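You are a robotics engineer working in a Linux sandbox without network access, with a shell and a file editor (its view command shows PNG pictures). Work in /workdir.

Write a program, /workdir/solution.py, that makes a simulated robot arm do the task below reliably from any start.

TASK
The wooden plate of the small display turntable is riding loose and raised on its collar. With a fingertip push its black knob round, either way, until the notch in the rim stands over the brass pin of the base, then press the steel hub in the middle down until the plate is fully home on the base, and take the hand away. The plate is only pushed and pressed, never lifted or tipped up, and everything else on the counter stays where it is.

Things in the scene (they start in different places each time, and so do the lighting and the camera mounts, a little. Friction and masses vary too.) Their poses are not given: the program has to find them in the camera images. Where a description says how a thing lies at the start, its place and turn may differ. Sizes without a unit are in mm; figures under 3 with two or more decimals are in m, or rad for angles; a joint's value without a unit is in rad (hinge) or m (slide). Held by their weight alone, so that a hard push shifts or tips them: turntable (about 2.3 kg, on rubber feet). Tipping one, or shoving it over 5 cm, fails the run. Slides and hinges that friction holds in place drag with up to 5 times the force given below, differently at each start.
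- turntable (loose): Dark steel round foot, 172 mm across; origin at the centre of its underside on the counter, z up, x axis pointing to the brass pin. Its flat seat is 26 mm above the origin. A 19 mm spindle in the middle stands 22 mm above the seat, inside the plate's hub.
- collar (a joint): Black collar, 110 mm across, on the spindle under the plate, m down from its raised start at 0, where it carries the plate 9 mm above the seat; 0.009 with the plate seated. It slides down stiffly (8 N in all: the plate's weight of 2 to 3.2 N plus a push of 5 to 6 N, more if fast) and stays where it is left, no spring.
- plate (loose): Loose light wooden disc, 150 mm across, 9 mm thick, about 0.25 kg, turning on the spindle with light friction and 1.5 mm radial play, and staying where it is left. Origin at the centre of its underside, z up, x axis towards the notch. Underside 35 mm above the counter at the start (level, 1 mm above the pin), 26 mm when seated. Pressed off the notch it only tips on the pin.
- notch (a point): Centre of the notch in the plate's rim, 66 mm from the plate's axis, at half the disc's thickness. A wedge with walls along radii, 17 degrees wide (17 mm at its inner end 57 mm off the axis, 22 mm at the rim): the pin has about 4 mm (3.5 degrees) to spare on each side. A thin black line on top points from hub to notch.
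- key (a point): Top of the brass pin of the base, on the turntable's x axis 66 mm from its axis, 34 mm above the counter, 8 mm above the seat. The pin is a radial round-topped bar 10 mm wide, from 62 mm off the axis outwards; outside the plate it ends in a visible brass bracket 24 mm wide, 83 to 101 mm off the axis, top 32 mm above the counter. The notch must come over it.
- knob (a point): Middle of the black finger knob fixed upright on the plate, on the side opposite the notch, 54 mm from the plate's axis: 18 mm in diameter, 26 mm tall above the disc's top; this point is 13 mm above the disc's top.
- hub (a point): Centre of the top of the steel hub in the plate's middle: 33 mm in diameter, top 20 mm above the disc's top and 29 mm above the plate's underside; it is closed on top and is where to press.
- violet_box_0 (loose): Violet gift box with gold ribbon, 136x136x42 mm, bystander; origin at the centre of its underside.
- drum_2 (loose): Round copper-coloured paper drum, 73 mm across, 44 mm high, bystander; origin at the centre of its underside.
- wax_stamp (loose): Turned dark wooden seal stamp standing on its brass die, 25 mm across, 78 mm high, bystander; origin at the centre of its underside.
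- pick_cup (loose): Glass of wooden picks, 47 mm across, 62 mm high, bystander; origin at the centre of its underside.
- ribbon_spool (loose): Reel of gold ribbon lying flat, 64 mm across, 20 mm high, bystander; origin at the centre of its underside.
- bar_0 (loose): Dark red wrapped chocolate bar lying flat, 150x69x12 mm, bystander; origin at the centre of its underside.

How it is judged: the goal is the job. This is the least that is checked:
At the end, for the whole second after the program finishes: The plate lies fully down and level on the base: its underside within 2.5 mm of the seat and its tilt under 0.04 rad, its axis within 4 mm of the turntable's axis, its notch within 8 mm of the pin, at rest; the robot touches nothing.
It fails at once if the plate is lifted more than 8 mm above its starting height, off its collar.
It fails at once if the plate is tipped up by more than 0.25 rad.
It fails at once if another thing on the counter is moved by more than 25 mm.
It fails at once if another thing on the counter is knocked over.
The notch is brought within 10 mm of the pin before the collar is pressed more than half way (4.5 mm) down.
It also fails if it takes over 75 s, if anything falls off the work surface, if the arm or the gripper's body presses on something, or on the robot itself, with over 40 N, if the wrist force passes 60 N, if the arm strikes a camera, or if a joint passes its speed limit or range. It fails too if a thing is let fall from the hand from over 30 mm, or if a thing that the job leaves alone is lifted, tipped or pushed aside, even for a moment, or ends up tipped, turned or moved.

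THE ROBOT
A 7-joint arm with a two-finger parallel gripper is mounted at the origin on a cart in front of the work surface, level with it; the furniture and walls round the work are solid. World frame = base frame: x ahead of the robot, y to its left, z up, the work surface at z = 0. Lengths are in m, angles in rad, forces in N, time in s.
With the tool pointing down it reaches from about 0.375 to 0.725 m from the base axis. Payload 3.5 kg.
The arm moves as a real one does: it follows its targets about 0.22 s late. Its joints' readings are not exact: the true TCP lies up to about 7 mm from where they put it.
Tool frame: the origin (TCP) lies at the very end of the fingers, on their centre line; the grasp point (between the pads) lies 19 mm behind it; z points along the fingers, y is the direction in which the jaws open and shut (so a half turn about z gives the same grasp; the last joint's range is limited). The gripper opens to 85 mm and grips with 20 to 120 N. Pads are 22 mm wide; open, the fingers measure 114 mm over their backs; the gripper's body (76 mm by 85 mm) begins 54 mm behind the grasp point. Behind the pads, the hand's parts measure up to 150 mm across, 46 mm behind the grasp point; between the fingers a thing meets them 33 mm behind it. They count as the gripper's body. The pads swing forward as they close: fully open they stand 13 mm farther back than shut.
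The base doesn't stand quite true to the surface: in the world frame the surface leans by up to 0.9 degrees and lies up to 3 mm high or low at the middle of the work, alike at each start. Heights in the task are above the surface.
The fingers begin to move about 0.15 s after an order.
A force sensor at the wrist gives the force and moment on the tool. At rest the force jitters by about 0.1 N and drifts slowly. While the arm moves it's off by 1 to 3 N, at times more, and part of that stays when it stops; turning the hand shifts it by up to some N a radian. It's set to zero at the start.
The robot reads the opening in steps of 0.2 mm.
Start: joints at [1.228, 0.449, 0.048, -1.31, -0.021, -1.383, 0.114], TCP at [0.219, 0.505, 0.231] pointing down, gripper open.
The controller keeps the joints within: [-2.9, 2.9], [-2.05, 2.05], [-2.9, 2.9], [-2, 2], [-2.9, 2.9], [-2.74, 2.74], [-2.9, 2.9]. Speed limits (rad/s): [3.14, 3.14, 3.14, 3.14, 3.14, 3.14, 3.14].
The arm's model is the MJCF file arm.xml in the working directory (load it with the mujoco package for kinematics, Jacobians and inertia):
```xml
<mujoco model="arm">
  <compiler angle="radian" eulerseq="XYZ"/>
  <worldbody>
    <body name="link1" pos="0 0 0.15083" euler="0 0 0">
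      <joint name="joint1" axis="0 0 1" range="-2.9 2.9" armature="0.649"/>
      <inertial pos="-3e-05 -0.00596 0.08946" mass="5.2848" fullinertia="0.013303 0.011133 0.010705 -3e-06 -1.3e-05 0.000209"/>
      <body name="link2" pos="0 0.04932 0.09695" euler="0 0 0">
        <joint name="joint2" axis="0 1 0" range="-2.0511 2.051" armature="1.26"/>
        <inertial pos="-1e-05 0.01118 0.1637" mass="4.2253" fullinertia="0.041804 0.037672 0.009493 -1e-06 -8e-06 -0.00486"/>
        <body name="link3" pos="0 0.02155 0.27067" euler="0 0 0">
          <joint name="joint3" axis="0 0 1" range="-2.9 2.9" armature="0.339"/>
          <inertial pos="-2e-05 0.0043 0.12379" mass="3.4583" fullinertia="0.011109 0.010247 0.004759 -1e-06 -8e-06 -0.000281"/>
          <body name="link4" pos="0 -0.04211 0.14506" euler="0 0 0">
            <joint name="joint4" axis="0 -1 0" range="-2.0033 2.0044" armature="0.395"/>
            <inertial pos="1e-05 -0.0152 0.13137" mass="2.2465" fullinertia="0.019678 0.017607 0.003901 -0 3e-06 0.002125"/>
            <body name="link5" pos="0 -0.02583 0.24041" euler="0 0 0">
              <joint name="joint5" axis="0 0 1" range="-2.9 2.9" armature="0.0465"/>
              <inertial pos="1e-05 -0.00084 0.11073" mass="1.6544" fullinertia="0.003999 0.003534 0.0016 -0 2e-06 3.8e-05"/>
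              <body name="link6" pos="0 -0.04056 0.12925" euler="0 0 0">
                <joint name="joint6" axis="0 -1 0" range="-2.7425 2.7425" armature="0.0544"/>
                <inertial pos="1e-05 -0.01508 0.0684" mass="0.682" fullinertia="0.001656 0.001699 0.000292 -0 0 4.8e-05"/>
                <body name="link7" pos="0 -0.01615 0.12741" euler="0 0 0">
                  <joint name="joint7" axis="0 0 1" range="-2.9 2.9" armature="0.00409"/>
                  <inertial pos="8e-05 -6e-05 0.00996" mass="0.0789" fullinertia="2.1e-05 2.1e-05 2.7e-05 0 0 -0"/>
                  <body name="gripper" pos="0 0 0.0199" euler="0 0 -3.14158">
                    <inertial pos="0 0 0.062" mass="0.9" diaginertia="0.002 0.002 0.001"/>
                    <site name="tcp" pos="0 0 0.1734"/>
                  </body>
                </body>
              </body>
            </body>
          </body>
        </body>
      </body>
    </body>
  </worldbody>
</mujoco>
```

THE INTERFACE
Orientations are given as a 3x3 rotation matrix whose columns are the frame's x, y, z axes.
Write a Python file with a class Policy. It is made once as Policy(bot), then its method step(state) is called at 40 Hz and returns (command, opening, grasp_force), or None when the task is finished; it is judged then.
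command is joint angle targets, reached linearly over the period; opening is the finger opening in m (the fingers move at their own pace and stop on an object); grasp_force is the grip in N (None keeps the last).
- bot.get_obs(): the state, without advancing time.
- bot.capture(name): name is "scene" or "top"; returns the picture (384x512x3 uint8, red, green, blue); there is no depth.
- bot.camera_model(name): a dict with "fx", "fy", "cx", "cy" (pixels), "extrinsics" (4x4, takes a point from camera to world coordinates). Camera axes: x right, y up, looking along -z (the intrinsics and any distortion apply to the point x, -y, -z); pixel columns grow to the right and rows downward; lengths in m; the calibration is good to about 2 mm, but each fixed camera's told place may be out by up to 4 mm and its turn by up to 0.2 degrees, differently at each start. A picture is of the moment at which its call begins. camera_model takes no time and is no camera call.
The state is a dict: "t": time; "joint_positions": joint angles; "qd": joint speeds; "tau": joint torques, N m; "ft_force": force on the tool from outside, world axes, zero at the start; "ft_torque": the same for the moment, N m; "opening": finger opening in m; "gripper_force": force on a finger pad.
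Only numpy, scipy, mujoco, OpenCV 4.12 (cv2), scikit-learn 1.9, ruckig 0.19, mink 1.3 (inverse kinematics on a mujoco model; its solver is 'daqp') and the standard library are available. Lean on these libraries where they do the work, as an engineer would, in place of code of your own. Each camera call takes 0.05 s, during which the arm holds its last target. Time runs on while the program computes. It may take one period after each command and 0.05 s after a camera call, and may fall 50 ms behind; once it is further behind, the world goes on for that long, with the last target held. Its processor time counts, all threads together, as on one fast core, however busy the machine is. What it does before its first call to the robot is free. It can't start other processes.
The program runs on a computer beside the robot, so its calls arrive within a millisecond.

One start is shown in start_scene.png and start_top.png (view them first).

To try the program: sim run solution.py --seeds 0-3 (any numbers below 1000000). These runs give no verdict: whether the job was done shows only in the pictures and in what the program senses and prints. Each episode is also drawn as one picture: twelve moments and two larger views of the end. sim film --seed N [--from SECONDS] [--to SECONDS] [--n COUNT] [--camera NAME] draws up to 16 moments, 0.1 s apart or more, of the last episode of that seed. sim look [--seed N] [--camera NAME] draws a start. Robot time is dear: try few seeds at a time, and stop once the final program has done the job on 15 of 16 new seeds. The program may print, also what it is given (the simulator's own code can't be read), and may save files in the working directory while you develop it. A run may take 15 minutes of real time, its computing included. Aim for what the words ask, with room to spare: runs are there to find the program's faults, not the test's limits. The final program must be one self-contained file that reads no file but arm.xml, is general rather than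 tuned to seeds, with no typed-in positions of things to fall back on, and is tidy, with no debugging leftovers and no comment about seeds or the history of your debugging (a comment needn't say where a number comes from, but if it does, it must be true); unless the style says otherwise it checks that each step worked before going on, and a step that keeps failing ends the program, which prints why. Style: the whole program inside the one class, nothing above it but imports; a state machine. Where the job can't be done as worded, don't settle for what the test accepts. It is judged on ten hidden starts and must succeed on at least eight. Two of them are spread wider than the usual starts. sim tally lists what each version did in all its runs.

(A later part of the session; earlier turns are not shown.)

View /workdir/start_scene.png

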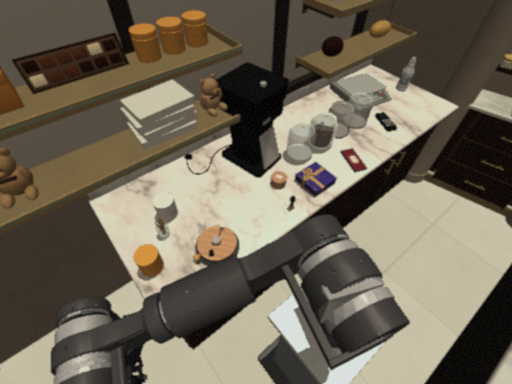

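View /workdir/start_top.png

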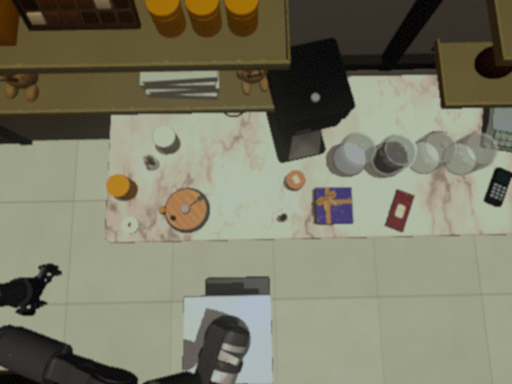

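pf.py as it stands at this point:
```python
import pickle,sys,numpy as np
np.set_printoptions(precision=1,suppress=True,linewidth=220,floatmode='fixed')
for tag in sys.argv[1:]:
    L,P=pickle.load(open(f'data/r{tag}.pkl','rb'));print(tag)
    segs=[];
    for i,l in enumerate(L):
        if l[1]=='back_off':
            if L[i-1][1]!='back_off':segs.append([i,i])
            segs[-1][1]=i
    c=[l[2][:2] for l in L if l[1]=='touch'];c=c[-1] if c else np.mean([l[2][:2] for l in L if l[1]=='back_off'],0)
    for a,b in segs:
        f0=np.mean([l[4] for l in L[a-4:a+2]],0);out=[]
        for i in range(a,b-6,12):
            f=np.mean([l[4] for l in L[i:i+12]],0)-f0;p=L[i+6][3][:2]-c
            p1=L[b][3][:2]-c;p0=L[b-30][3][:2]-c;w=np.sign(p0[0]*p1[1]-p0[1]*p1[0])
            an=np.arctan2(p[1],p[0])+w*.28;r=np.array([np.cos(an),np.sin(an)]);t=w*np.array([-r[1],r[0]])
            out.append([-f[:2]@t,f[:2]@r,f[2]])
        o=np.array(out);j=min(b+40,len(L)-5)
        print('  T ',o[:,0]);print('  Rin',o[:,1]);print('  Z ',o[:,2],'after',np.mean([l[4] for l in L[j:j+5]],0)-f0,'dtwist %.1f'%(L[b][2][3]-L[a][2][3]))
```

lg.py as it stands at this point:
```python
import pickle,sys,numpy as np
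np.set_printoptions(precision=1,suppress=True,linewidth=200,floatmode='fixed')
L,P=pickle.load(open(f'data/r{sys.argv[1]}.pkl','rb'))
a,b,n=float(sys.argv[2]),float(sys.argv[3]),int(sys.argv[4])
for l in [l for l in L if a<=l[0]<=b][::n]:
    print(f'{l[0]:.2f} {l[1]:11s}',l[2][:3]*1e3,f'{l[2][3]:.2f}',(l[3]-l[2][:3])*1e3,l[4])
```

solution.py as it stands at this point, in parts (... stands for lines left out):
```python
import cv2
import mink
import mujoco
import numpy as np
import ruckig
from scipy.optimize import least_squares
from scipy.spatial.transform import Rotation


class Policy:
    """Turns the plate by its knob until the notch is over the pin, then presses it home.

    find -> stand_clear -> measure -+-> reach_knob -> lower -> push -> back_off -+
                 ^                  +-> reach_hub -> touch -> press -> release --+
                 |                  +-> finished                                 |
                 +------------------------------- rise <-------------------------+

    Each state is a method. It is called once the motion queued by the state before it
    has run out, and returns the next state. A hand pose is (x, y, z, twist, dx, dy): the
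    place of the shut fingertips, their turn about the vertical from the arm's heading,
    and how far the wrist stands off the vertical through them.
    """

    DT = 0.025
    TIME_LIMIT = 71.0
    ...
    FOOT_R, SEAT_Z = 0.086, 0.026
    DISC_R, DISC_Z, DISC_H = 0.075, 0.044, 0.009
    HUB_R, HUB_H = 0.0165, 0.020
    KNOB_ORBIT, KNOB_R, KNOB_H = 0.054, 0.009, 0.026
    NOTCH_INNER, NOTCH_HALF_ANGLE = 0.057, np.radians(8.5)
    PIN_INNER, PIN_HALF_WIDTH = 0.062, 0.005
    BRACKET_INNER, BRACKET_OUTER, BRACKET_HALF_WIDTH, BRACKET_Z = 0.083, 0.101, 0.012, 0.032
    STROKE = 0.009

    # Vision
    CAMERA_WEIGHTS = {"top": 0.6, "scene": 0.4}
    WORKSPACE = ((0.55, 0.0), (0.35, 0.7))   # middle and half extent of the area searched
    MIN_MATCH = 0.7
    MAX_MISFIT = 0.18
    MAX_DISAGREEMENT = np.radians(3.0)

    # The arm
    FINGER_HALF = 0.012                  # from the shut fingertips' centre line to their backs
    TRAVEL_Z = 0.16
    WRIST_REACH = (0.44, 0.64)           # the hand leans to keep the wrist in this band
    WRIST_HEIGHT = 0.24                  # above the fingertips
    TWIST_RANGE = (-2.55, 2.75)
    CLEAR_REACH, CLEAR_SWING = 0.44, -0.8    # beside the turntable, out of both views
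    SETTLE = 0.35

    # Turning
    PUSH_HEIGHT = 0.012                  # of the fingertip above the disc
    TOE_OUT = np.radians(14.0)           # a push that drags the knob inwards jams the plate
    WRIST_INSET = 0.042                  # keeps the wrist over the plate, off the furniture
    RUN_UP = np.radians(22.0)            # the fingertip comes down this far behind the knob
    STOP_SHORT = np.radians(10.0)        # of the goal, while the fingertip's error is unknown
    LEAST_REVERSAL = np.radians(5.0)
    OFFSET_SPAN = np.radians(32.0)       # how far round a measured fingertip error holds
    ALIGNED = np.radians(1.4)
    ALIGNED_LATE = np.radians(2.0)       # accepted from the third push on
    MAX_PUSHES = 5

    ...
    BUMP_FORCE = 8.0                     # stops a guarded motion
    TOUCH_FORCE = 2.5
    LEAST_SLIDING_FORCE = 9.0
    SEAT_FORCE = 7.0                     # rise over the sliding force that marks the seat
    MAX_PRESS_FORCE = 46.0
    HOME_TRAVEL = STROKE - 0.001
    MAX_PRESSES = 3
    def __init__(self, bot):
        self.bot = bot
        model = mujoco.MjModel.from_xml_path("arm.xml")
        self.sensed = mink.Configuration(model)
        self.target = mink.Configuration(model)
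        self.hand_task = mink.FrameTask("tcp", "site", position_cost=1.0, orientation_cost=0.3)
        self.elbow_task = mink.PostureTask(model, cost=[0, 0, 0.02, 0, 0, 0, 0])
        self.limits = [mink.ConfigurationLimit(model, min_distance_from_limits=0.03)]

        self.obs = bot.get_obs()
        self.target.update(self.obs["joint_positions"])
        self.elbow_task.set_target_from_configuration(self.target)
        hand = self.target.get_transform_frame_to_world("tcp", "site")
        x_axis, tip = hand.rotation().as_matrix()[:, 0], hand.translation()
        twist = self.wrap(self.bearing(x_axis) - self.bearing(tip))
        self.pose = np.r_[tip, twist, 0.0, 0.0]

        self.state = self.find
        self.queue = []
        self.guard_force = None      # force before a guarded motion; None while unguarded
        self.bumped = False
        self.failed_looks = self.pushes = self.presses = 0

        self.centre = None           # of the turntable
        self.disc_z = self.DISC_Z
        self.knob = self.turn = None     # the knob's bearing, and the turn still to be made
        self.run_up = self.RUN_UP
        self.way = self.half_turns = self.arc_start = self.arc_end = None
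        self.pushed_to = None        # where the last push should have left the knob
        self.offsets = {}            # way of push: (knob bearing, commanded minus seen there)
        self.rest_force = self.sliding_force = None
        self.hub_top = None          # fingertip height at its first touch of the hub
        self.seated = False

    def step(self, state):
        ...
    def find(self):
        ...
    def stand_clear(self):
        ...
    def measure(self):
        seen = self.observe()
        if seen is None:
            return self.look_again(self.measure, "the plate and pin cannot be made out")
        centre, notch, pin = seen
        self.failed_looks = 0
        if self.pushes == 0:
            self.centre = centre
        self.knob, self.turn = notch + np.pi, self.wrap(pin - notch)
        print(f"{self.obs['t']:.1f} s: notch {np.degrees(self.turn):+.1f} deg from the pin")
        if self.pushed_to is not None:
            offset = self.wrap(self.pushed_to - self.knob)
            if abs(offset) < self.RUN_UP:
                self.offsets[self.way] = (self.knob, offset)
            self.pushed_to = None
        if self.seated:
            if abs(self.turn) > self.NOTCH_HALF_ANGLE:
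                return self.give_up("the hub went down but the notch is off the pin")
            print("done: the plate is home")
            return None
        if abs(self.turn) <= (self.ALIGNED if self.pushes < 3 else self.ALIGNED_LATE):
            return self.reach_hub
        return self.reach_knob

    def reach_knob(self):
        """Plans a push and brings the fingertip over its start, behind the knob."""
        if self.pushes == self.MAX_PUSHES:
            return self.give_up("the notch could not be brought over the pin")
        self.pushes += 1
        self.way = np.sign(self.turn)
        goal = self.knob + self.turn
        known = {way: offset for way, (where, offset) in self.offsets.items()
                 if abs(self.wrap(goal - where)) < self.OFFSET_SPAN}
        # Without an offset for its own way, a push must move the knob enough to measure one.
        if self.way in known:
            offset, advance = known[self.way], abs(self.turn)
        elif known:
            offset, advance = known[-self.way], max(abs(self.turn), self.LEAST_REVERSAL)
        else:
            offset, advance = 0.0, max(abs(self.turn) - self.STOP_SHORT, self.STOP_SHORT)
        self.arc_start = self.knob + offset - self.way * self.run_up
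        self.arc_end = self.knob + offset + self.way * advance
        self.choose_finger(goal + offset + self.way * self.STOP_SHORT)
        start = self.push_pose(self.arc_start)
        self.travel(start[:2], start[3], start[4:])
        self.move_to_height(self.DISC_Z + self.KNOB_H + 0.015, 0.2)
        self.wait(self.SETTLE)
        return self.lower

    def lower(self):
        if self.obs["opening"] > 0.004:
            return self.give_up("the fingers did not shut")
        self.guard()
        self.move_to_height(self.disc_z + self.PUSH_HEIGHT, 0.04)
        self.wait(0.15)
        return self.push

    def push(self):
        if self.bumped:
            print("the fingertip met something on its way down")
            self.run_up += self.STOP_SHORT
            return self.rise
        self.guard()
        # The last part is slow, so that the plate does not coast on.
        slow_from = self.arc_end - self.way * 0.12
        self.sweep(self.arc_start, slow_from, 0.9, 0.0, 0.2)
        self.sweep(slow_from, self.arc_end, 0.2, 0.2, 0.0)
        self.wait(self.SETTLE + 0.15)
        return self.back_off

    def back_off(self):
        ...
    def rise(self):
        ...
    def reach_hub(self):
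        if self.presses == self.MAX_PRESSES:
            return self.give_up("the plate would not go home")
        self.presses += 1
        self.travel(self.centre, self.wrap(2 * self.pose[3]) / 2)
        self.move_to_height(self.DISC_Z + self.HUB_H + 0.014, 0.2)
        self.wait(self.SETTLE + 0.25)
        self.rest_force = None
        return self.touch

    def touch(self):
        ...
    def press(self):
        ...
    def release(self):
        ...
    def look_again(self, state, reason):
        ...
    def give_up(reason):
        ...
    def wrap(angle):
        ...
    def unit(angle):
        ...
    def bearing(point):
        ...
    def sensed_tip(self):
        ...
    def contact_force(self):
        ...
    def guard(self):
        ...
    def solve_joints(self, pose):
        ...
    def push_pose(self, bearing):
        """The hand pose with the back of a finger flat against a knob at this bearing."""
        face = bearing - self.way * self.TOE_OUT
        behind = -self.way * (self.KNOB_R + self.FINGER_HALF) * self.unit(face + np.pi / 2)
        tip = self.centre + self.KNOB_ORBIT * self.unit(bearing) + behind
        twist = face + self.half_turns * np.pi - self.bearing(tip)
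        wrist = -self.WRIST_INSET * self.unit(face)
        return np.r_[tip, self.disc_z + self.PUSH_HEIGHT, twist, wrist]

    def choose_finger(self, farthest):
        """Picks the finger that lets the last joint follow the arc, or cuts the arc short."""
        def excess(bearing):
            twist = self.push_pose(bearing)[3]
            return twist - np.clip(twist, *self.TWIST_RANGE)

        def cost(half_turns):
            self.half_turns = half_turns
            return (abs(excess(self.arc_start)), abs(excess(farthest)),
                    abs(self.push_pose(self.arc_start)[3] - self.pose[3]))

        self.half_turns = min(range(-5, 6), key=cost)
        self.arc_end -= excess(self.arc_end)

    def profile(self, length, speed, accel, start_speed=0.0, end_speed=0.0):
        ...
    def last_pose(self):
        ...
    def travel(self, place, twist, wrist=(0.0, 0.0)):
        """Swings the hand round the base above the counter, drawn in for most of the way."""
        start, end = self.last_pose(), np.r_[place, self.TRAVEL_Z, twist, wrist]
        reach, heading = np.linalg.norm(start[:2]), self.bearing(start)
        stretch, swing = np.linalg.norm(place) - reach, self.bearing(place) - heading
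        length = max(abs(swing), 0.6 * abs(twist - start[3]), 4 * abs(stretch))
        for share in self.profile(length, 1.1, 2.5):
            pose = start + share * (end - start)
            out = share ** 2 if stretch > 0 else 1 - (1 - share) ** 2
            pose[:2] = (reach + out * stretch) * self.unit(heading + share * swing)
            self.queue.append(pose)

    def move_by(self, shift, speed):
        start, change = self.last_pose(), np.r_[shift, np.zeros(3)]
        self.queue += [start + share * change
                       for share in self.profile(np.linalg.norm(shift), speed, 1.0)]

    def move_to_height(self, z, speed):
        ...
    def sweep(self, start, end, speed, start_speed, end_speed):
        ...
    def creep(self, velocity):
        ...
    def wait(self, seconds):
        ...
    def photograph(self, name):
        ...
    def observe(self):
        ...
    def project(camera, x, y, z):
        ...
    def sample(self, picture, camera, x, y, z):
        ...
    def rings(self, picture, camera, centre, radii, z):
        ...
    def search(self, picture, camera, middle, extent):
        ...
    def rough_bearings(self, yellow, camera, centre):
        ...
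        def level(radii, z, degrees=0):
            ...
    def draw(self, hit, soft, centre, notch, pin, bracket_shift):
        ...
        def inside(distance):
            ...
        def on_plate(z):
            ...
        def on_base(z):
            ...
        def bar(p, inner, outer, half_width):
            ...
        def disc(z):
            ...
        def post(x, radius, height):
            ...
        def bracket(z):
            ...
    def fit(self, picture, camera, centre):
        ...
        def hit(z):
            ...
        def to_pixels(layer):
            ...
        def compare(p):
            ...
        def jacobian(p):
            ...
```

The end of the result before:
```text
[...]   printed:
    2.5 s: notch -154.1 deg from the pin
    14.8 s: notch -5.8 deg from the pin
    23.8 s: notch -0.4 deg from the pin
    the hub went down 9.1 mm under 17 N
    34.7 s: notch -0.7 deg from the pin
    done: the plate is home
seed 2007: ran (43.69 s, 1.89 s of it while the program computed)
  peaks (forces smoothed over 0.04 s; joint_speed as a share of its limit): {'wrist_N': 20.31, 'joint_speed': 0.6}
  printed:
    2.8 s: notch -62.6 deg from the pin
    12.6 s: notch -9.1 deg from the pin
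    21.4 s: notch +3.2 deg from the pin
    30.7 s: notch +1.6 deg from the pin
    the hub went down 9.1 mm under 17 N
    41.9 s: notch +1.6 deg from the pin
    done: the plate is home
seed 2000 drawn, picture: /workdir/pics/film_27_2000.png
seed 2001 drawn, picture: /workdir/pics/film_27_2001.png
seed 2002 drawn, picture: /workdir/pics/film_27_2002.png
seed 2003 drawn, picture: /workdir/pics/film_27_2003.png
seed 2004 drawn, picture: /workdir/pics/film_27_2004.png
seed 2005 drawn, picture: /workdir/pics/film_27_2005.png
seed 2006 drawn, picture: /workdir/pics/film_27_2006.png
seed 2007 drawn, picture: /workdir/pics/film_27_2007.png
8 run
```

```bash
cd /workdir; cat solution.py wrap.py > dev.py; for s in 2001 2005 2007; do sim run dev.py --seeds $s; done | tee o.txt; python pf.py $(grep tag o.txt | awk '{print $2}')
```

```text
seed 2001: ran (44.93 s, 2.18 s of it while the program computed)
  peaks (forces smoothed over 0.04 s; joint_speed as a share of its limit): {'wrist_N': 19.82, 'joint_speed': 0.64}
  printed:
    tag 20072
       fit (array([589.7, -13.9]), array([ 65.6, 164.5]), 98.83)
       fit (array([586.2, -14.7]), array([ 64.9, 163.5]), 98.65)
    2.8 s: notch +98.8 deg from the pin
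       offsets {}
    the knob did not give way
       fit (array([591. , -14.5]), array([146.9, 164.4]), 17.49)
       fit (array([587. , -14.9]), array([147.4, 163.7]), 16.35)
    12.8 s: notch +17.0 deg from the pin
       offsets {}
    the knob did not give way
       fit (array([591. , -13.8]), array([153.9, 164.7]), 10.78)
       fit (array([587.3, -14.4]), array([154.4, 164.1]), 9.69)
    22.9 s: notch +10.3 deg from the pin
       offsets {}
       fit (array([591. , -13.8]), array([164.6, 164.5]), -0.13)
       fit (array([587.3, -14.2]), array([164.7, 164.1]), -0.64)
    31.8 s: notch -0.3 deg from the pin
       offsets {1: [344.7, -0.5]}
    the hub went down 9.1 mm under 16 N
       fit (array([591.4, -13.6]), array([164.7, 164.7]), -0.02)
       fit (array([587.2, -14.1]), array([164.4, 164.2]), -0.3)
    43.1 s: notch -0.1 deg from the pin
    done: the plate is home
       offsets {1: [344.7, -0.5]}
seed 2001 drawn, picture: /workdir/pics/film_28_2001.png
1 run
seed 2005: ran (52.33 s, 2.56 s of it while the program computed)
  peaks (forces smoothed over 0.04 s; joint_speed as a share of its limit): {'wrist_N': 9.3, 'joint_speed': 0.59}
  printed:
    tag 94695
       fit (array([486.4, -40.7]), array([ 14.4, 141.7]), 127.3)
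       fit (array([479.7, -34.8]), array([ 13.8, 141.1]), 127.35)
    2.9 s: notch +127.3 deg from the pin
       offsets {}
       fit (array([487.2, -41.6]), array([122.4, 141.5]), 19.12)
       fit (array([480.3, -35.5]), array([122.7, 141. ]), 18.29)
    14.0 s: notch +18.8 deg from the pin
       offsets {1: [302.5, 9.0]}
       fit (array([487.5, -41.1]), array([144.7, 141.7]), -3.03)
       fit (array([480.5, -34.8]), array([145.2, 141.4]), -3.82)
    23.3 s: notch -3.3 deg from the pin
       offsets {1: [324.9, 5.4]}
       fit (array([487.5, -41.1]), array([144.7, 141.7]), -3.02)
       fit (array([480.5, -34.8]), array([145.2, 141.4]), -3.81)
    32.7 s: notch -3.3 deg from the pin
       offsets {1: [324.9, 5.4], -1: [324.9, 0.4]}
       fit (array([487.6, -41.1]), array([144.7, 141.7]), -3.01)
       fit (array([480.5, -34.8]), array([145.2, 141.4]), -3.81)
    41.6 s: notch -3.3 deg from the pin
       offsets {1: [324.9, 5.4], -1: [324.9, -3.0]}
       fit (array([487.5, -41.1]), array([144.7, 141.7]), -3.04)
       fit (array([480.5, -34.8]), array([145.2, 141.4]), -3.81)
    50.5 s: notch -3.4 deg from the pin
       offsets {1: [324.9, 5.4], -1: [324.9, -6.3]}
    giving up: the notch could not be brought over the pin
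seed 2005 drawn, picture: /workdir/pics/film_29_2005.png
1 run
seed 2007: ran (43.71 s, 1.91 s of it while the program computed)
  peaks (forces smoothed over 0.04 s; joint_speed as a share of its limit): {'wrist_N': 20.25, 'joint_speed': 0.65}
  printed:
    tag 66999
       fit (array([559.8, -13.5]), array([120.1,  57.6]), -62.55)
       fit (array([555.4, -13.9]), array([120.3,  57.7]), -62.57)
    2.8 s: notch -62.6 deg from the pin
       offsets {}
       fit (array([558.6, -14.4]), array([66.3, 57. ]), -9.26)
       fit (array([554.3, -14.9]), array([66.2, 57.2]), -9.0)
    12.6 s: notch -9.2 deg from the pin
       offsets {-1: [246.2, 1.4]}
       fit (array([558.4, -13.6]), array([53.5, 56.7]), 3.19)
       fit (array([553.9, -14.1]), array([53.3, 56.5]), 3.17)
    21.4 s: notch +3.2 deg from the pin
       offsets {-1: [233.4, 5.1]}
       fit (array([559.2, -15. ]), array([56.2, 57.6]), 1.38)
       fit (array([555.2, -15.3]), array([55.8, 57.7]), 1.87)
    30.7 s: notch +1.6 deg from the pin
       offsets {-1: [233.4, 5.1], 1: [236.0, 7.4]}
    the hub went down 9.1 mm under 16 N
       fit (array([559.7, -14.8]), array([56.2, 57.8]), 1.54)
       fit (array([555.3, -15.5]), array([56. , 57.8]), 1.81)
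    41.9 s: notch +1.7 deg from the pin
    done: the plate is home
       offsets {-1: [233.4, 5.1], 1: [236.0, 7.4]}
seed 2007 drawn, picture: /workdir/pics/film_30_2007.png
1 run
20072
  T  [-0.1 -0.0  0.3  0.2  1.2  1.8  2.2  2.3  2.3  1.8  2.0]
  Rin [ 0.2  0.1  0.1  0.6 -0.0 -0.3 -0.7 -0.6 -0.7 -1.1 -4.4]
  Z  [-0.0 -0.0 -0.3  0.3  0.2 -0.4 -0.0 -0.0  0.8 -0.5 -3.1] after [-0.9 -0.6  0.3] dtwist 2.0
  T  [-0.1 -0.2 -0.3 -0.4  0.5  2.1  3.4]
  Rin [ 0.0  0.2  0.0 -0.1 -1.2 -5.4 -6.9]
  Z  [ 0.1  0.1  0.2  0.1 -0.3 -0.7  0.2] after [0.2 0.8 0.5] dtwist 0.5
  T  [ 0.1 -0.2 -0.1  0.3  1.8  2.4  3.1  3.3]
  Rin [ 0.1  0.3  0.1 -0.0 -2.9 -5.3 -6.3 -6.8]
  Z  [0.4 0.4 0.2 0.6 0.8 0.4 1.1 1.4] after [0.6 0.7 0.5] dtwist 0.5
94695
  T  [0.0 0.2 0.0 0.1 1.0 0.8 0.8 0.6 1.0 1.2 1.3 1.8 2.3 2.6 3.2]
  Rin [ 0.0  0.1  0.1  0.3  1.2  1.2  0.9  0.7  0.1  0.6  0.3 -0.8 -2.3 -3.1 -4.2]
  Z  [-0.1  0.0  0.0 -0.4  0.1  0.1 -0.1 -0.2 -0.5 -0.2  0.1 -0.8 -1.9 -2.4 -2.9] after [-0.2  0.5 -0.3] dtwist 2.6
  T  [-0.1 -0.2 -0.2  0.4  1.1  2.9  3.9  4.4]
  Rin [-0.1  0.0  0.1  0.4 -0.2 -3.1 -4.5 -4.9]
  Z  [0.2 0.2 0.4 0.9 1.5 0.2 0.4 0.9] after [0.5 0.3 0.0] dtwist 0.7
  T  [-0.3 -0.1 -0.3 -0.2 -0.4 -0.4 -0.3]
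  Rin [-0.2 -0.2 -0.0  0.1 -0.0  0.1  0.2]
  Z  [-0.1 -0.1 -0.4 -0.4 -0.2 -0.2 -0.4] after [ 0.1 -0.1 -0.2] dtwist -0.4
  T  [ 0.0  0.3  0.2 -0.1  0.0  0.2  0.1]
  Rin [ 0.0 -0.1  0.1  0.0 -0.0 -0.2 -0.1]
  Z  [-0.1 -0.0  0.0  0.1 -0.1 -0.1  0.0] after [-0.7 -0.3  0.6] dtwist -0.4
  T  [0.1 0.3 0.6 0.1 0.1 0.3 0.4]
  Rin [0.1 0.2 0.0 0.4 0.2 0.1 0.1]
  Z  [ 0.0  0.1 -0.1 -0.1 -0.1  0.1  0.2] after [0.6 0.4 0.2] dtwist -0.4
66999
  T  [0.1 0.1 0.2 0.7 1.4 0.9 0.8 1.2 2.4 2.9]
  Rin [-0.2 -0.1 -0.3 -0.1 -0.9 -1.3 -1.6 -3.0 -5.0 -5.7]
  Z  [ 0.3  0.5  0.3  0.3  0.5  0.5  0.3 -0.7 -0.1  0.1] after [-0.2 -0.1  0.4] dtwist -1.2
  T  [-0.0 -0.1  0.3  0.8  1.0  1.4  1.5  1.6]
  Rin [ 0.2  0.3  0.6  0.2 -0.7 -1.0 -1.2 -1.4]
  Z  [ 0.1  0.1  0.0  0.2 -0.4  0.2  0.1  0.5] after [-0.1 -0.2  0.2] dtwist -0.5
  T  [-0.0  0.0 -0.0  0.3  0.3  1.1  0.9]
  Rin [ 0.1 -0.0 -0.1  0.1 -0.2  0.1  0.2]
  Z  [ 0.3  0.4  0.6  0.2  0.2 -0.2  0.2] after [ 0.5 -0.0  1.1] dtwist 0.5
```

```bash
cd /workdir; cp solution.py v1.py; python - <<'E'
s=open('solution.py').read()
def R(a,b):
    global s
    assert s.count(a)==1,a
    s=s.replace(a,b)
def B(a,b,new):
    global s
    i=s.index(a);j=s.index(b,i);s=s[:i]+new+s[j:]
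B("    find -> stand_clear","    Each state is",'''    find -> stand_clear -> measure, and from there one of:
        reach_side -> lower -> feel (twice)         finds the plate's axis by touch, once
        reach_knob -> lower -> push -> back_off     turns the plate
        reach_hub -> touch -> press -> release      seats the plate
    After a push or a press: rise -> stand_clear -> measure, which also ends the job.

''')
R("    STROKE = 0.009\n","    STROKE, PLAY = 0.009, 0.0015\n")
R("FINGER_HALF = 0.012","FINGER_HALF = 0.013")
R("    TRAVEL_Z = 0.16\n","    TRAVEL_Z = 0.16\n    HOVER_Z = DISC_Z + KNOB_H + 0.015\n")
R("    # Turning\n","""    # Feeling for the hub: cameras and arm can disagree by more than the fingertip can bear
    FEEL_GAP = 0.015                     # the fingertip comes down this far from the hub
    FEEL_FORCE = 3.0                     # enough to take up the plate's play

    # Turning
""")
R("TOE_OUT = np.radians(14.0) ","TOE_OUT = np.radians(5.0)  ")
R("RUN_UP = np.radians(22.0)","RUN_UP = np.radians(13.0)")
R("STOP_SHORT = np.radians(10.0) ","STOP_SHORT = np.radians(7.0)  ")
R("        self.centre = None           # of the turntable\n","""        self.centre = None           # of the turntable: as seen at first, then as felt
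        self.axis_felt = False
        self.sides = []              # bearings from which the hub is still to be felt
        self.side_yaw = self.after_lowering = None
""")
R("        if self.pushes == 0:\n","        if not self.axis_felt:\n")
R("""            return self.reach_hub
        return self.reach_knob
""",'''            return self.reach_hub
        return self.reach_knob if self.axis_felt else self.reach_side

    def reach_side(self):
        """Brings the fingertip over the disc beside the hub, away from the knob."""
        self.sides = [self.knob + 0.75 * np.pi, self.knob + 1.25 * np.pi]
        heading = self.bearing(self.centre)
        twist = self.wrap(2 * (self.knob + np.pi / 2 - heading)) / 2
        self.side_yaw = heading + twist - (self.knob + np.pi)
        self.hover_over(self.side_pose(self.sides[0]))
        self.after_lowering, self.rest_force = self.feel, None
        return self.lower

    def feel(self):
        """Edges up to the hub's side; the contact fixes the axis along that direction."""
        if self.bumped:
            return self.give_up("the fingertip met something beside the hub")
        if self.rest_force is None:
            self.rest_force = self.obs["ft_force"].copy()
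        outward = self.unit(self.sides[0])
        force = self.contact_force()[:2] @ outward
        gap = (self.sensed_tip()[:2] - self.centre) @ outward - self.HUB_R - self.FINGER_HALF
        if force < self.FEEL_FORCE:
            if gap < -self.FEEL_GAP - self.PLAY:
                return self.give_up("the hub is not where the cameras put it")
            self.creep([*(-np.interp(force, (0.6, 1.2), (0.008, 0.003)) * outward), 0.0])
            return self.feel
        self.centre = self.centre + (gap + self.PLAY) * outward
        side = self.sides.pop(0)
        if not self.sides:
            self.axis_felt = True
            self.move_by([*(0.006 * outward), 0.0], 0.06)
            self.move_to_height(self.HOVER_Z + 0.01, 0.2)
            return self.reach_knob
        self.move_by(self.side_pose(side)[:3] - self.pose[:3], 0.08)
        self.guard()
        self.guard_force = self.rest_force
        self.queue += [self.side_pose(side + share * (self.sides[0] - side))
                       for share in self.profile(np.pi / 2, 1.8, 5.0)]
        self.wait(self.SETTLE)
        self.rest_force = None
        return self.feel
''')
R("        self.guard()\n        self.guard_force = self.rest_force\n","")
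R("""        start = self.push_pose(self.arc_start)
        self.travel(start[:2], start[3], start[4:])
        self.move_to_height(self.DISC_Z + self.KNOB_H + 0.015, 0.2)
        self.wait(self.SETTLE)
""","""        self.hover_over(self.push_pose(self.arc_start))
        self.after_lowering = self.push
""")
R("""        self.wait(0.15)
        return self.push
""","""        self.wait(0.2)
        return self.after_lowering
""")
R("""        self.travel(self.centre, self.wrap(2 * self.pose[3]) / 2)
""","""        self.travel(self.centre, self.wrap(2 * self.pose[3]) / 2)
""")
R("""        behind = -self.way * (self.KNOB_R + self.FINGER_HALF) * self.unit(face + np.pi / 2)
        tip = self.centre + self.KNOB_ORBIT * self.unit(bearing) + behind
        twist = face + self.half_turns * np.pi - self.bearing(tip)
        wrist = -self.WRIST_INSET * self.unit(face)
""","""        behind = self.way * (self.KNOB_R + self.FINGER_HALF - self.PLAY)
        wrist = -self.WRIST_INSET * self.unit(face)
        # The leaning finger meets the knob some way above its tip.
        lean_shift = wrist * (self.KNOB_H - self.PUSH_HEIGHT) / self.WRIST_HEIGHT
        tip = (self.centre + self.KNOB_ORBIT * self.unit(bearing)
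               - behind * self.unit(face + np.pi / 2) - lean_shift)
        twist = face + self.half_turns * np.pi - self.bearing(tip)
""")
R("    def choose_finger",'''    def side_pose(self, bearing):
        """The hand pose with the back of a finger facing the hub from this bearing."""
        tip = self.centre + (self.HUB_R + self.FINGER_HALF + self.FEEL_GAP) * self.unit(bearing)
        twist = bearing + self.side_yaw - self.bearing(tip)
        return np.r_[tip, self.disc_z + self.PUSH_HEIGHT, twist, 0.0, 0.0]

    def choose_finger''')
R('''round the base above the counter, drawn in for most of the way."""
        start, end = self.last_pose(), np.r_[place, self.TRAVEL_Z, twist, wrist]
''','''round the base to a place, drawn in for most of the way."""
        start = self.last_pose()
        end = np.r_[place, min(start[2], self.TRAVEL_Z), twist, wrist]
''')
R("    def move_by(",'''    def hover_over(self, pose):
        self.travel(pose[:2], pose[3], pose[4:])
        self.move_to_height(self.HOVER_Z, 0.2)
        self.wait(self.SETTLE)

    def move_by(''')
R("""            if abs(offset) < self.RUN_UP:
                self.offsets[self.way] = (self.knob, offset)
""","""            self.offsets[self.way] = (self.knob, offset)
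""")
open('solution.py','w').write(s)
w=open('wrap.py').read()
w+='''    def feel(s):
        c=s.centre;sd=s.sides[0];r=super().feel()
        if s.centre is not c: print('   felt t%.1f'%s.obs['t'],round(np.degrees(sd)%360),np.round((s.centre-c)@s.unit(sd)*1e3,1),np.round(s.centre*1e3,1))
        return r
    def back_off(s):
        print('   deflection',np.round(s.way*(s.pose[:2]-s.sensed_tip()[:2])@s.unit(s.arc_end+np.pi/2)*1e3,2),np.round((s.pose[:2]-s.sensed_tip()[:2])@s.unit(s.arc_end)*1e3,2))
        return super().back_off()
'''
open('wrap.py','w').write(w)
E
cat solution.py wrap.py > dev.py
(cat dev.py; cat <<'E'
    def reach_knob(s):
        if not hasattr(s,'again'):
            s.again=1;s.knob+=np.pi   # opposite two sides, crossing over the knob
            s.sides=[s.knob+.75*np.pi]; h=s.bearing(s.centre); s.todo=[s.knob+1.25*np.pi]
        elif s.todo: s.sides=[s.todo.pop()]
        else: return None
        h=s.bearing(s.centre);tw=s.wrap(2*(s.sides[0]+np.pi/2-h))/2;s.side_yaw=h+tw-s.sides[0]
        s.hover_over(s.side_pose(s.sides[0]));s.after_lowering,s.rest_force=s.feel,None
        return s.lower
E
) > dev4.py; sim run dev4.py --seeds 2005; python lg.py 94695 5 13.5 3
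```

```text
seed 2005: ran (33.67 s, 0.49 s of it while the program computed)
  peaks (forces smoothed over 0.04 s; joint_speed as a share of its limit): {'wrist_N': 7.2, 'joint_speed': 0.58}
  printed:
    tag 94695
       fit (array([486.4, -40.7]), array([ 14.4, 141.7]), 127.3)
       fit (array([479.7, -34.8]), array([ 13.8, 141.1]), 127.35)
    2.9 s: notch +127.3 deg from the pin
       offsets {}
       felt t9.5 329 1.8 [485.2 -39.2]
       felt t15.6 59 -10.5 [479.8 -48.3]
       felt t23.6 149 -9.7 [488.2 -53.2]
       felt t31.5 239 -8.6 [492.6 -45.8]
seed 2005 drawn, picture: /workdir/pics/film_31_2005.png
1 run
5.02 lower       [521.3 -62.2 160.0] -1.99 [-20.0 -35.1  -1.3] [0.3 1.1 0.4]
5.09 lower       [521.9 -61.2 160.0] -1.99 [-12.7 -23.0  -1.4] [0.4 0.6 0.4]
5.17 lower       [521.9 -61.1 159.8] -1.99 [ -7.3 -13.5  -1.3] [0.9 0.5 0.1]
5.24 lower       [521.9 -61.1 157.4] -1.99 [-4.0 -7.6  1.1] [0.5 0.2 0.1]
5.32 lower       [521.9 -61.1 149.9] -1.99 [-2.2 -4.2  8.5] [ 0.2 -0.1  0.2]
5.39 lower       [521.9 -61.1 137.3] -1.99 [-1.6 -2.5 20.0] [-0.0  0.3  0.1]
5.47 lower       [521.9 -61.1 122.5] -1.99 [-1.1 -1.7 31.7] [ 0.1 -0.1  1.6]
5.54 lower       [521.9 -61.1 107.7] -1.99 [ 0.6 -1.2 39.0] [ 0.2 -0.2  0.4]
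5.62 lower       [521.9 -61.1  95.1] -1.99 [ 1.0 -0.8 40.6] [ 0.6 -0.0  1.3]
5.69 lower       [521.9 -61.1  87.6] -1.99 [ 1.0 -0.7 35.7] [-0.3  0.2 -0.5]
5.77 lower       [521.9 -61.1  85.2] -1.99 [ 0.9 -0.6 26.0] [ 0.1 -0.4 -0.1]
5.84 lower       [521.9 -61.1  85.0] -1.99 [ 0.7 -0.6 16.1] [ 0.6 -0.1  0.1]
5.92 lower       [521.9 -61.1  85.0] -1.99 [ 0.4 -0.5  9.2] [-0.4  0.2 -0.0]
5.99 lower       [521.9 -61.1  85.0] -1.99 [ 0.3 -0.5  5.2] [-0.2  0.3 -0.3]
6.07 lower       [521.9 -61.1  85.0] -1.99 [ 0.3 -0.5  2.9] [ 0.4 -0.4 -0.2]
6.14 lower       [521.9 -61.1  85.0] -1.99 [ 0.2 -0.4  1.7] [-0.1 -0.1 -0.0]
6.22 feel        [521.9 -61.1  84.8] -1.99 [ 0.2 -0.4  1.2] [ 0.5 -0.4 -0.2]
6.29 feel        [521.9 -61.1  82.9] -1.99 [ 0.1 -0.4  2.8] [ 0.1 -0.4  0.1]
6.37 feel        [521.9 -61.1  79.9] -1.99 [ 0.1 -0.3  5.3] [ 0.5 -0.0  0.3]
6.44 feel        [521.9 -61.1  76.9] -1.99 [ 0.2 -0.2  7.1] [ 0.5  0.4 -0.1]
6.52 feel        [521.9 -61.1  74.0] -1.99 [ 0.1 -0.1  8.2] [ 0.1  0.1 -0.2]
6.59 feel        [521.9 -61.1  71.0] -1.99 [ 0.1 -0.1  8.8] [0.3 0.3 0.2]
6.67 feel        [521.9 -61.1  68.0] -1.99 [ 0.0 -0.1  9.1] [ 0.2 -0.0  0.6]
6.74 feel        [521.9 -61.1  65.1] -1.99 [ 0.0 -0.0  9.3] [0.1 0.3 0.0]
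6.82 feel        [521.9 -61.1  62.1] -1.99 [ 0.0 -0.0  9.4] [ 0.2 -0.1  0.2]
6.89 feel        [521.9 -61.1  59.1] -1.99 [ 0.0 -0.0  9.4] [0.4 0.0 0.3]
6.97 feel        [521.9 -61.1  56.5] -1.99 [ 0.0 -0.0  9.0] [ 0.3 -0.1 -0.0]
7.04 feel        [521.9 -61.1  56.0] -1.99 [ 0.0 -0.0  6.6] [ 0.2  0.0 -0.2]
7.12 feel        [521.9 -61.1  56.0] -1.99 [-0.1 -0.0  4.1] [ 0.1 -0.3 -0.1]
7.19 feel        [521.9 -61.1  56.0] -1.99 [-0.1 -0.0  2.3] [-0.0  0.1 -0.2]
7.27 feel        [521.7 -61.0  56.0] -1.99 [ 0.1 -0.1  1.3] [ 0.1  0.3 -0.2]
7.34 feel        [521.2 -60.7  56.0] -1.99 [ 0.7 -0.4  0.7] [ 0.3  0.0 -0.3]
7.42 feel        [520.7 -60.4  56.0] -1.99 [ 1.1 -0.6  0.4] [ 0.2 -0.1  0.0]
7.49 feel        [520.2 -60.1  56.0] -1.99 [ 1.3 -0.8  0.1] [ 0.4 -0.1  0.2]
7.57 feel        [519.7 -59.8  56.0] -1.99 [ 1.3 -0.8 -0.4] [ 0.2 -0.2 -0.4]
7.64 feel        [519.2 -59.5  56.0] -1.99 [ 1.2 -0.9 -0.8] [0.2 0.3 0.1]
7.72 feel        [518.7 -59.2  56.0] -1.99 [ 1.1 -0.9 -1.4] [ 0.2 -0.3 -0.2]
7.79 feel        [518.1 -58.9  56.0] -1.99 [ 1.1 -0.9 -1.4] [-0.3 -0.2  0.1]
7.87 feel        [517.6 -58.6  56.0] -1.99 [ 1.2 -1.0 -1.1] [ 0.1  0.2 -0.1]
7.94 feel        [517.1 -58.3  56.0] -1.99 [ 1.4 -1.0 -0.8] [-0.1 -0.0 -0.2]
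8.02 feel        [516.6 -58.0  56.0] -1.99 [ 1.5 -1.0 -0.5] [ 0.0 -0.0 -0.1]
8.09 feel        [516.1 -57.6  56.0] -1.99 [ 1.5 -1.0 -0.3] [ 0.0 -0.0 -0.3]
8.17 feel        [515.6 -57.3  56.0] -1.99 [ 1.6 -1.0 -0.2] [ 0.0  0.1 -0.4]
8.24 feel        [515.0 -57.0  56.0] -1.99 [ 1.6 -1.1 -0.1] [-0.2 -0.0 -0.3]
8.32 feel        [514.5 -56.7  56.0] -1.99 [ 1.6 -1.1 -0.0] [-0.1  0.1 -0.2]
8.39 feel        [514.0 -56.4  56.0] -1.99 [ 1.7 -1.1 -0.0] [-0.1  0.1 -0.2]
8.47 feel        [513.5 -56.1  56.0] -1.99 [ 1.7 -1.1  0.0] [ 0.1 -0.0 -0.3]
8.54 feel        [513.0 -55.8  56.0] -1.99 [ 1.7 -1.1  0.0] [ 0.1 -0.0 -0.2]
8.62 feel        [512.5 -55.5  56.0] -1.99 [ 1.7 -1.1  0.0] [-0.1 -0.0 -0.3]
8.69 feel        [512.0 -55.2  56.0] -1.99 [ 1.7 -1.1  0.0] [ 0.0 -0.2  0.0]
8.77 feel        [511.4 -54.9  56.0] -1.99 [ 1.7 -1.1  0.0] [ 0.0 -0.2 -0.2]
8.84 feel        [510.9 -54.6  56.0] -1.99 [ 1.7 -1.1  0.0] [ 0.1 -0.4 -0.1]
8.92 feel        [510.4 -54.3  56.0] -1.99 [ 1.7 -1.1  0.1] [ 0.0 -0.3 -0.1]
8.99 feel        [509.9 -54.0  56.0] -1.99 [ 1.8 -1.1  0.1] [ 0.1 -0.2  0.0]
9.07 feel        [509.4 -53.7  56.0] -1.99 [ 2.1 -1.1  0.1] [ 0.3 -0.6  0.1]
9.14 feel        [509.0 -53.4  56.0] -1.99 [ 2.1 -1.0  0.1] [ 0.4 -0.3  0.3]
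9.22 feel        [508.6 -53.2  56.0] -1.99 [ 1.9 -0.9  0.1] [ 1.2 -0.6 -0.1]
9.29 feel        [508.4 -53.1  56.0] -1.99 [ 1.6 -0.8  0.1] [ 1.0 -0.6  0.1]
9.37 feel        [508.1 -52.9  56.0] -1.99 [ 1.4 -0.7  0.1] [ 0.8 -0.2 -0.2]
9.44 feel        [507.9 -52.8  56.0] -1.99 [ 1.4 -0.7  0.1] [ 2.5 -1.3 -0.6]
9.52 feel        [508.3 -53.0  56.0] -1.99 [ 0.9 -0.5  0.2] [ 3.8 -1.0 -0.9]
9.59 feel        [511.0 -54.6  56.0] -1.99 [-1.9  1.1  0.2] [ 4.8 -1.3 -1.7]
9.67 feel        [515.7 -57.4  56.0] -1.99 [-6.6  3.9  0.2] [ 4.9 -1.4 -1.5]
9.74 feel        [520.3 -60.2  56.0] -1.99 [-10.9   6.6   0.5] [ 0.9 -1.1 -1.1]
9.82 feel        [523.0 -61.8  56.0] -1.99 [-12.4   7.9   0.7] [-0.6  0.1 -0.1]
9.89 feel        [523.4 -62.0  56.0] -1.99 [-9.3  6.1  0.6] [0.2 0.2 0.2]
9.97 feel        [523.5 -61.9  56.0] -1.99 [-5.5  4.0  0.4] [ 0.1 -0.0  0.3]
10.04 feel        [523.9 -61.2  56.0] -1.97 [-2.6  1.9  0.2] [ 1.8 -0.5 -0.5]
10.12 feel        [524.9 -59.4  56.0] -1.93 [-2.5 -0.7  0.1] [-0.3 -0.4 -0.2]
10.19 feel        [526.3 -56.5  56.0] -1.86 [-3.1 -3.9  0.0] [-0.2 -0.4 -0.2]
10.27 feel        [527.8 -52.3  56.0] -1.77 [-3.8 -8.2 -0.0] [-0.5  0.2  0.2]
10.34 feel        [529.1 -47.0  56.0] -1.66 [ -4.1 -12.9  -0.0] [-0.8 -0.2  0.0]
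10.42 feel        [529.7 -41.1  56.0] -1.54 [ -3.6 -17.3  -0.0] [-0.7 -0.2 -0.4]
10.49 feel        [529.5 -35.2  56.0] -1.41 [ -2.3 -19.5  -0.0] [ 0.2 -0.3  0.3]
10.57 feel        [528.6 -29.3  56.0] -1.29 [ -0.3 -20.5  -0.0] [-0.3 -1.1 -0.8]
10.64 feel        [526.9 -23.6  56.0] -1.17 [  1.9 -20.9  -0.0] [ 0.2  0.7 -0.3]
10.72 feel        [524.5 -18.2  56.0] -1.04 [  4.8 -20.5  -0.0] [-0.4  0.2  0.8]
10.79 feel        [521.3 -13.2  56.0] -0.92 [  7.1 -19.3  -0.7] [-0.0 -0.1 -0.2]
10.87 feel        [517.7  -8.8  56.0] -0.80 [  9.1 -17.0  -1.1] [ 0.8 -0.4  0.6]
10.94 feel        [514.2  -5.4  56.0] -0.70 [ 10.4 -15.2  -1.2] [ 0.8 -0.4 -0.4]
11.02 feel        [511.3  -3.2  56.0] -0.62 [ 10.5 -12.6  -1.2] [0.0 0.6 0.5]
11.09 feel        [509.3  -1.8  56.0] -0.57 [ 9.5 -9.9 -1.2] [-0.6 -0.2  0.6]
11.17 feel        [508.3  -1.2  56.0] -0.54 [ 7.6 -7.2 -1.1] [ 0.3  0.3 -0.2]
11.24 feel        [508.0  -1.0  56.0] -0.54 [ 5.3 -4.9 -1.1] [0.2 0.1 0.1]
11.32 feel        [508.0  -1.0  56.0] -0.54 [ 3.5 -3.3 -1.0] [0.1 0.4 0.1]
11.39 feel        [508.0  -1.0  56.0] -0.54 [ 2.3 -2.3 -1.0] [-0.0  0.3  0.5]
11.47 feel        [508.0  -1.0  56.0] -0.54 [ 1.5 -1.7 -1.0] [-0.2 -0.1 -0.2]
11.54 feel        [508.0  -1.0  56.0] -0.54 [ 0.9 -1.3 -0.9] [ 0.1 -0.2  0.3]
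11.62 feel        [508.0  -1.0  56.0] -0.54 [ 0.6 -0.9 -0.6] [-0.1 -0.2 -0.0]
11.69 feel        [507.7  -1.5  56.0] -0.54 [ 0.7 -0.0 -0.4] [-0.1  0.1 -0.0]
11.77 feel        [507.4  -2.1  56.0] -0.54 [ 0.8  0.7 -0.2] [ 0.2 -0.2 -0.1]
11.84 feel        [507.1  -2.6  56.0] -0.54 [ 0.9  1.2 -0.1] [ 0.0 -0.2 -0.3]
11.92 feel        [506.8  -3.1  56.0] -0.54 [ 1.0  1.7 -0.1] [-0.0 -0.3 -0.1]
11.99 feel        [506.5  -3.6  56.0] -0.54 [ 1.0  2.2 -0.0] [ 0.2 -0.2  0.1]
12.07 feel        [506.2  -4.1  56.0] -0.54 [ 1.0  2.5 -0.0] [ 0.3 -0.3 -0.2]
12.14 feel        [505.9  -4.6  56.0] -0.54 [ 1.0  2.5 -0.0] [-0.1  0.3 -0.1]
12.22 feel        [505.6  -5.1  56.0] -0.54 [ 1.0  2.4 -0.0] [-0.1 -0.3 -0.3]
12.29 feel        [505.3  -5.7  56.0] -0.54 [ 1.0  2.2 -0.0] [ 0.1  0.1 -0.2]
12.37 feel        [505.0  -6.2  56.0] -0.54 [ 1.0  2.0 -0.0] [-0.1 -0.1 -0.0]
12.44 feel        [504.7  -6.7  56.0] -0.54 [ 1.0  1.9 -0.0] [-0.1  0.0 -0.1]
12.52 feel        [504.4  -7.2  56.0] -0.54 [ 1.0  1.9 -0.0] [-0.2 -0.0  0.1]
12.59 feel        [504.1  -7.7  56.0] -0.54 [ 1.0  1.8 -0.0] [ 0.2  0.1 -0.2]
12.67 feel        [503.7  -8.2  56.0] -0.54 [ 1.0  1.8 -0.0] [ 0.1 -0.2 -0.1]
12.74 feel        [503.4  -8.7  56.0] -0.54 [ 1.0  1.8 -0.0] [ 0.1 -0.3 -0.2]
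12.82 feel        [503.1  -9.3  56.0] -0.54 [ 1.0  1.8 -0.0] [ 0.3 -0.2 -0.2]
12.89 feel        [502.8  -9.8  56.0] -0.54 [ 1.0  1.8 -0.0] [-0.1 -0.1  0.0]
12.97 feel        [502.5 -10.3  56.0] -0.54 [ 1.0  1.8 -0.0] [ 0.0  0.0 -0.3]
13.04 feel        [502.2 -10.8  56.0] -0.54 [ 1.0  1.8 -0.0] [-0.1  0.2 -0.2]
13.12 feel        [501.9 -11.3  56.0] -0.54 [ 1.0  1.8 -0.0] [ 0.0 -0.1  0.3]
13.19 feel        [501.6 -11.8  56.0] -0.54 [ 1.0  1.8 -0.0] [-0.0 -0.1 -0.0]
13.27 feel        [501.3 -12.3  56.0] -0.54 [ 1.0  1.8 -0.0] [-0.3 -0.1  0.2]
13.34 feel        [501.0 -12.9  56.0] -0.54 [ 1.0  1.8 -0.0] [-0.2 -0.1  0.1]
13.42 feel        [500.7 -13.4  56.0] -0.54 [ 1.0  1.8 -0.0] [-0.1 -0.1 -0.2]
13.49 feel        [500.4 -13.9  56.0] -0.54 [ 1.0  1.8 -0.0] [0.0 0.1 0.1]
```

```bash
cd /workdir; sed -i 's/FINGER_HALF = 0.013 /FINGER_HALF = 0.0084/' solution.py; cat solution.py wrap.py > dev.py
(cat dev.py; cat <<'E'
    def reach_knob(s):
        s.plan=[(h,0) for h in(.016,.014,.012,.010,.008,.006,.004)]+[(.012,l) for l in(-.014,-.008,.008,.014)]+[(.005,l) for l in(-.010,.010)]
        s.b=s.knob+1.25*np.pi
        return s.nxt
    def nxt(s):
        if not s.plan: return None
        h,l=s.cur=s.plan.pop(0);u=s.unit(s.b)
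        s.move_by([*(u*.008),0],.06)
        p=s.side_pose(s.b);p[:2]+=-u*.005+l*s.unit(s.b+np.pi/2);p[2]=s.disc_z+h
        s.move_by([*(p-s.last_pose())[:2],0],.08);s.move_by(p[:3]-s.last_pose()[:3],.08);s.wait(.5);s.rest_force=None
        return s.pr
    def pr(s):
        if s.rest_force is None:s.rest_force=s.obs['ft_force'].copy()
        u=s.unit(s.b);f=s.contact_force()[:2]@u;d=(s.sensed_tip()[:2]-s.centre)@u-s.HUB_R+s.PLAY
        if f>3 or d<-.003: print('prof',s.cur,round(d*1e3,2),round(s.sensed_tip()[2]*1e3,1),np.round(s.contact_force(),1));return s.nxt
        s.creep([*(-np.interp(f,(.6,1.2),(.008,.003))*u),0]);return s.pr
E
) > dev4.py; sim run dev4.py --seeds 2005
```

```text
seed 2005: ran (56.32 s, 0.49 s of it while the program computed)
  peaks (forces smoothed over 0.04 s; joint_speed as a share of its limit): {'wrist_N': 6.22, 'joint_speed': 0.58}
  printed:
    tag 94695
       fit (array([486.4, -40.7]), array([ 14.4, 141.7]), 127.3)
       fit (array([479.7, -34.8]), array([ 13.8, 141.1]), 127.35)
    2.9 s: notch +127.3 deg from the pin
       offsets {}
       felt t8.9 329 6.4 [489.2 -41.6]
       felt t14.5 59 -6.3 [485.9 -47. ]
    prof (0.016, 0) 6.57 60.1 [ 1.7  2.6 -0.6]
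    prof (0.014, 0) 6.77 58.1 [ 1.5  2.9 -0.3]
    prof (0.012, 0) 7.02 56.2 [2.1 2.7 3.9]
    prof (0.01, 0) 11.77 54.1 [ 1.1  3.6 -0.5]
    prof (0.008, 0) 12.62 52.1 [ 1.3  3.1 -0.7]
    prof (0.006, 0) 13.45 50.0 [ 1.5  2.8 -0.8]
    prof (0.004, 0) 13.69 48.0 [ 1.2  3.8 -1.5]
    prof (0.012, -0.014) 5.47 56.1 [1.8 2.8 1.2]
    prof (0.012, -0.008) 6.37 56.2 [2.3 2.5 2.8]
    prof (0.012, 0.008) 7.3 56.2 [1.2 3.1 3.1]
    prof (0.012, 0.014) 6.3 56.1 [1.  3.3 1.9]
    prof (0.005, -0.01) 12.84 49.0 [ 0.6  3.1 -0.9]
    prof (0.005, 0.01) 12.73 49.0 [0.7 3.3 0.2]
seed 2005 drawn, picture: /workdir/pics/film_32_2005.png
1 run
```

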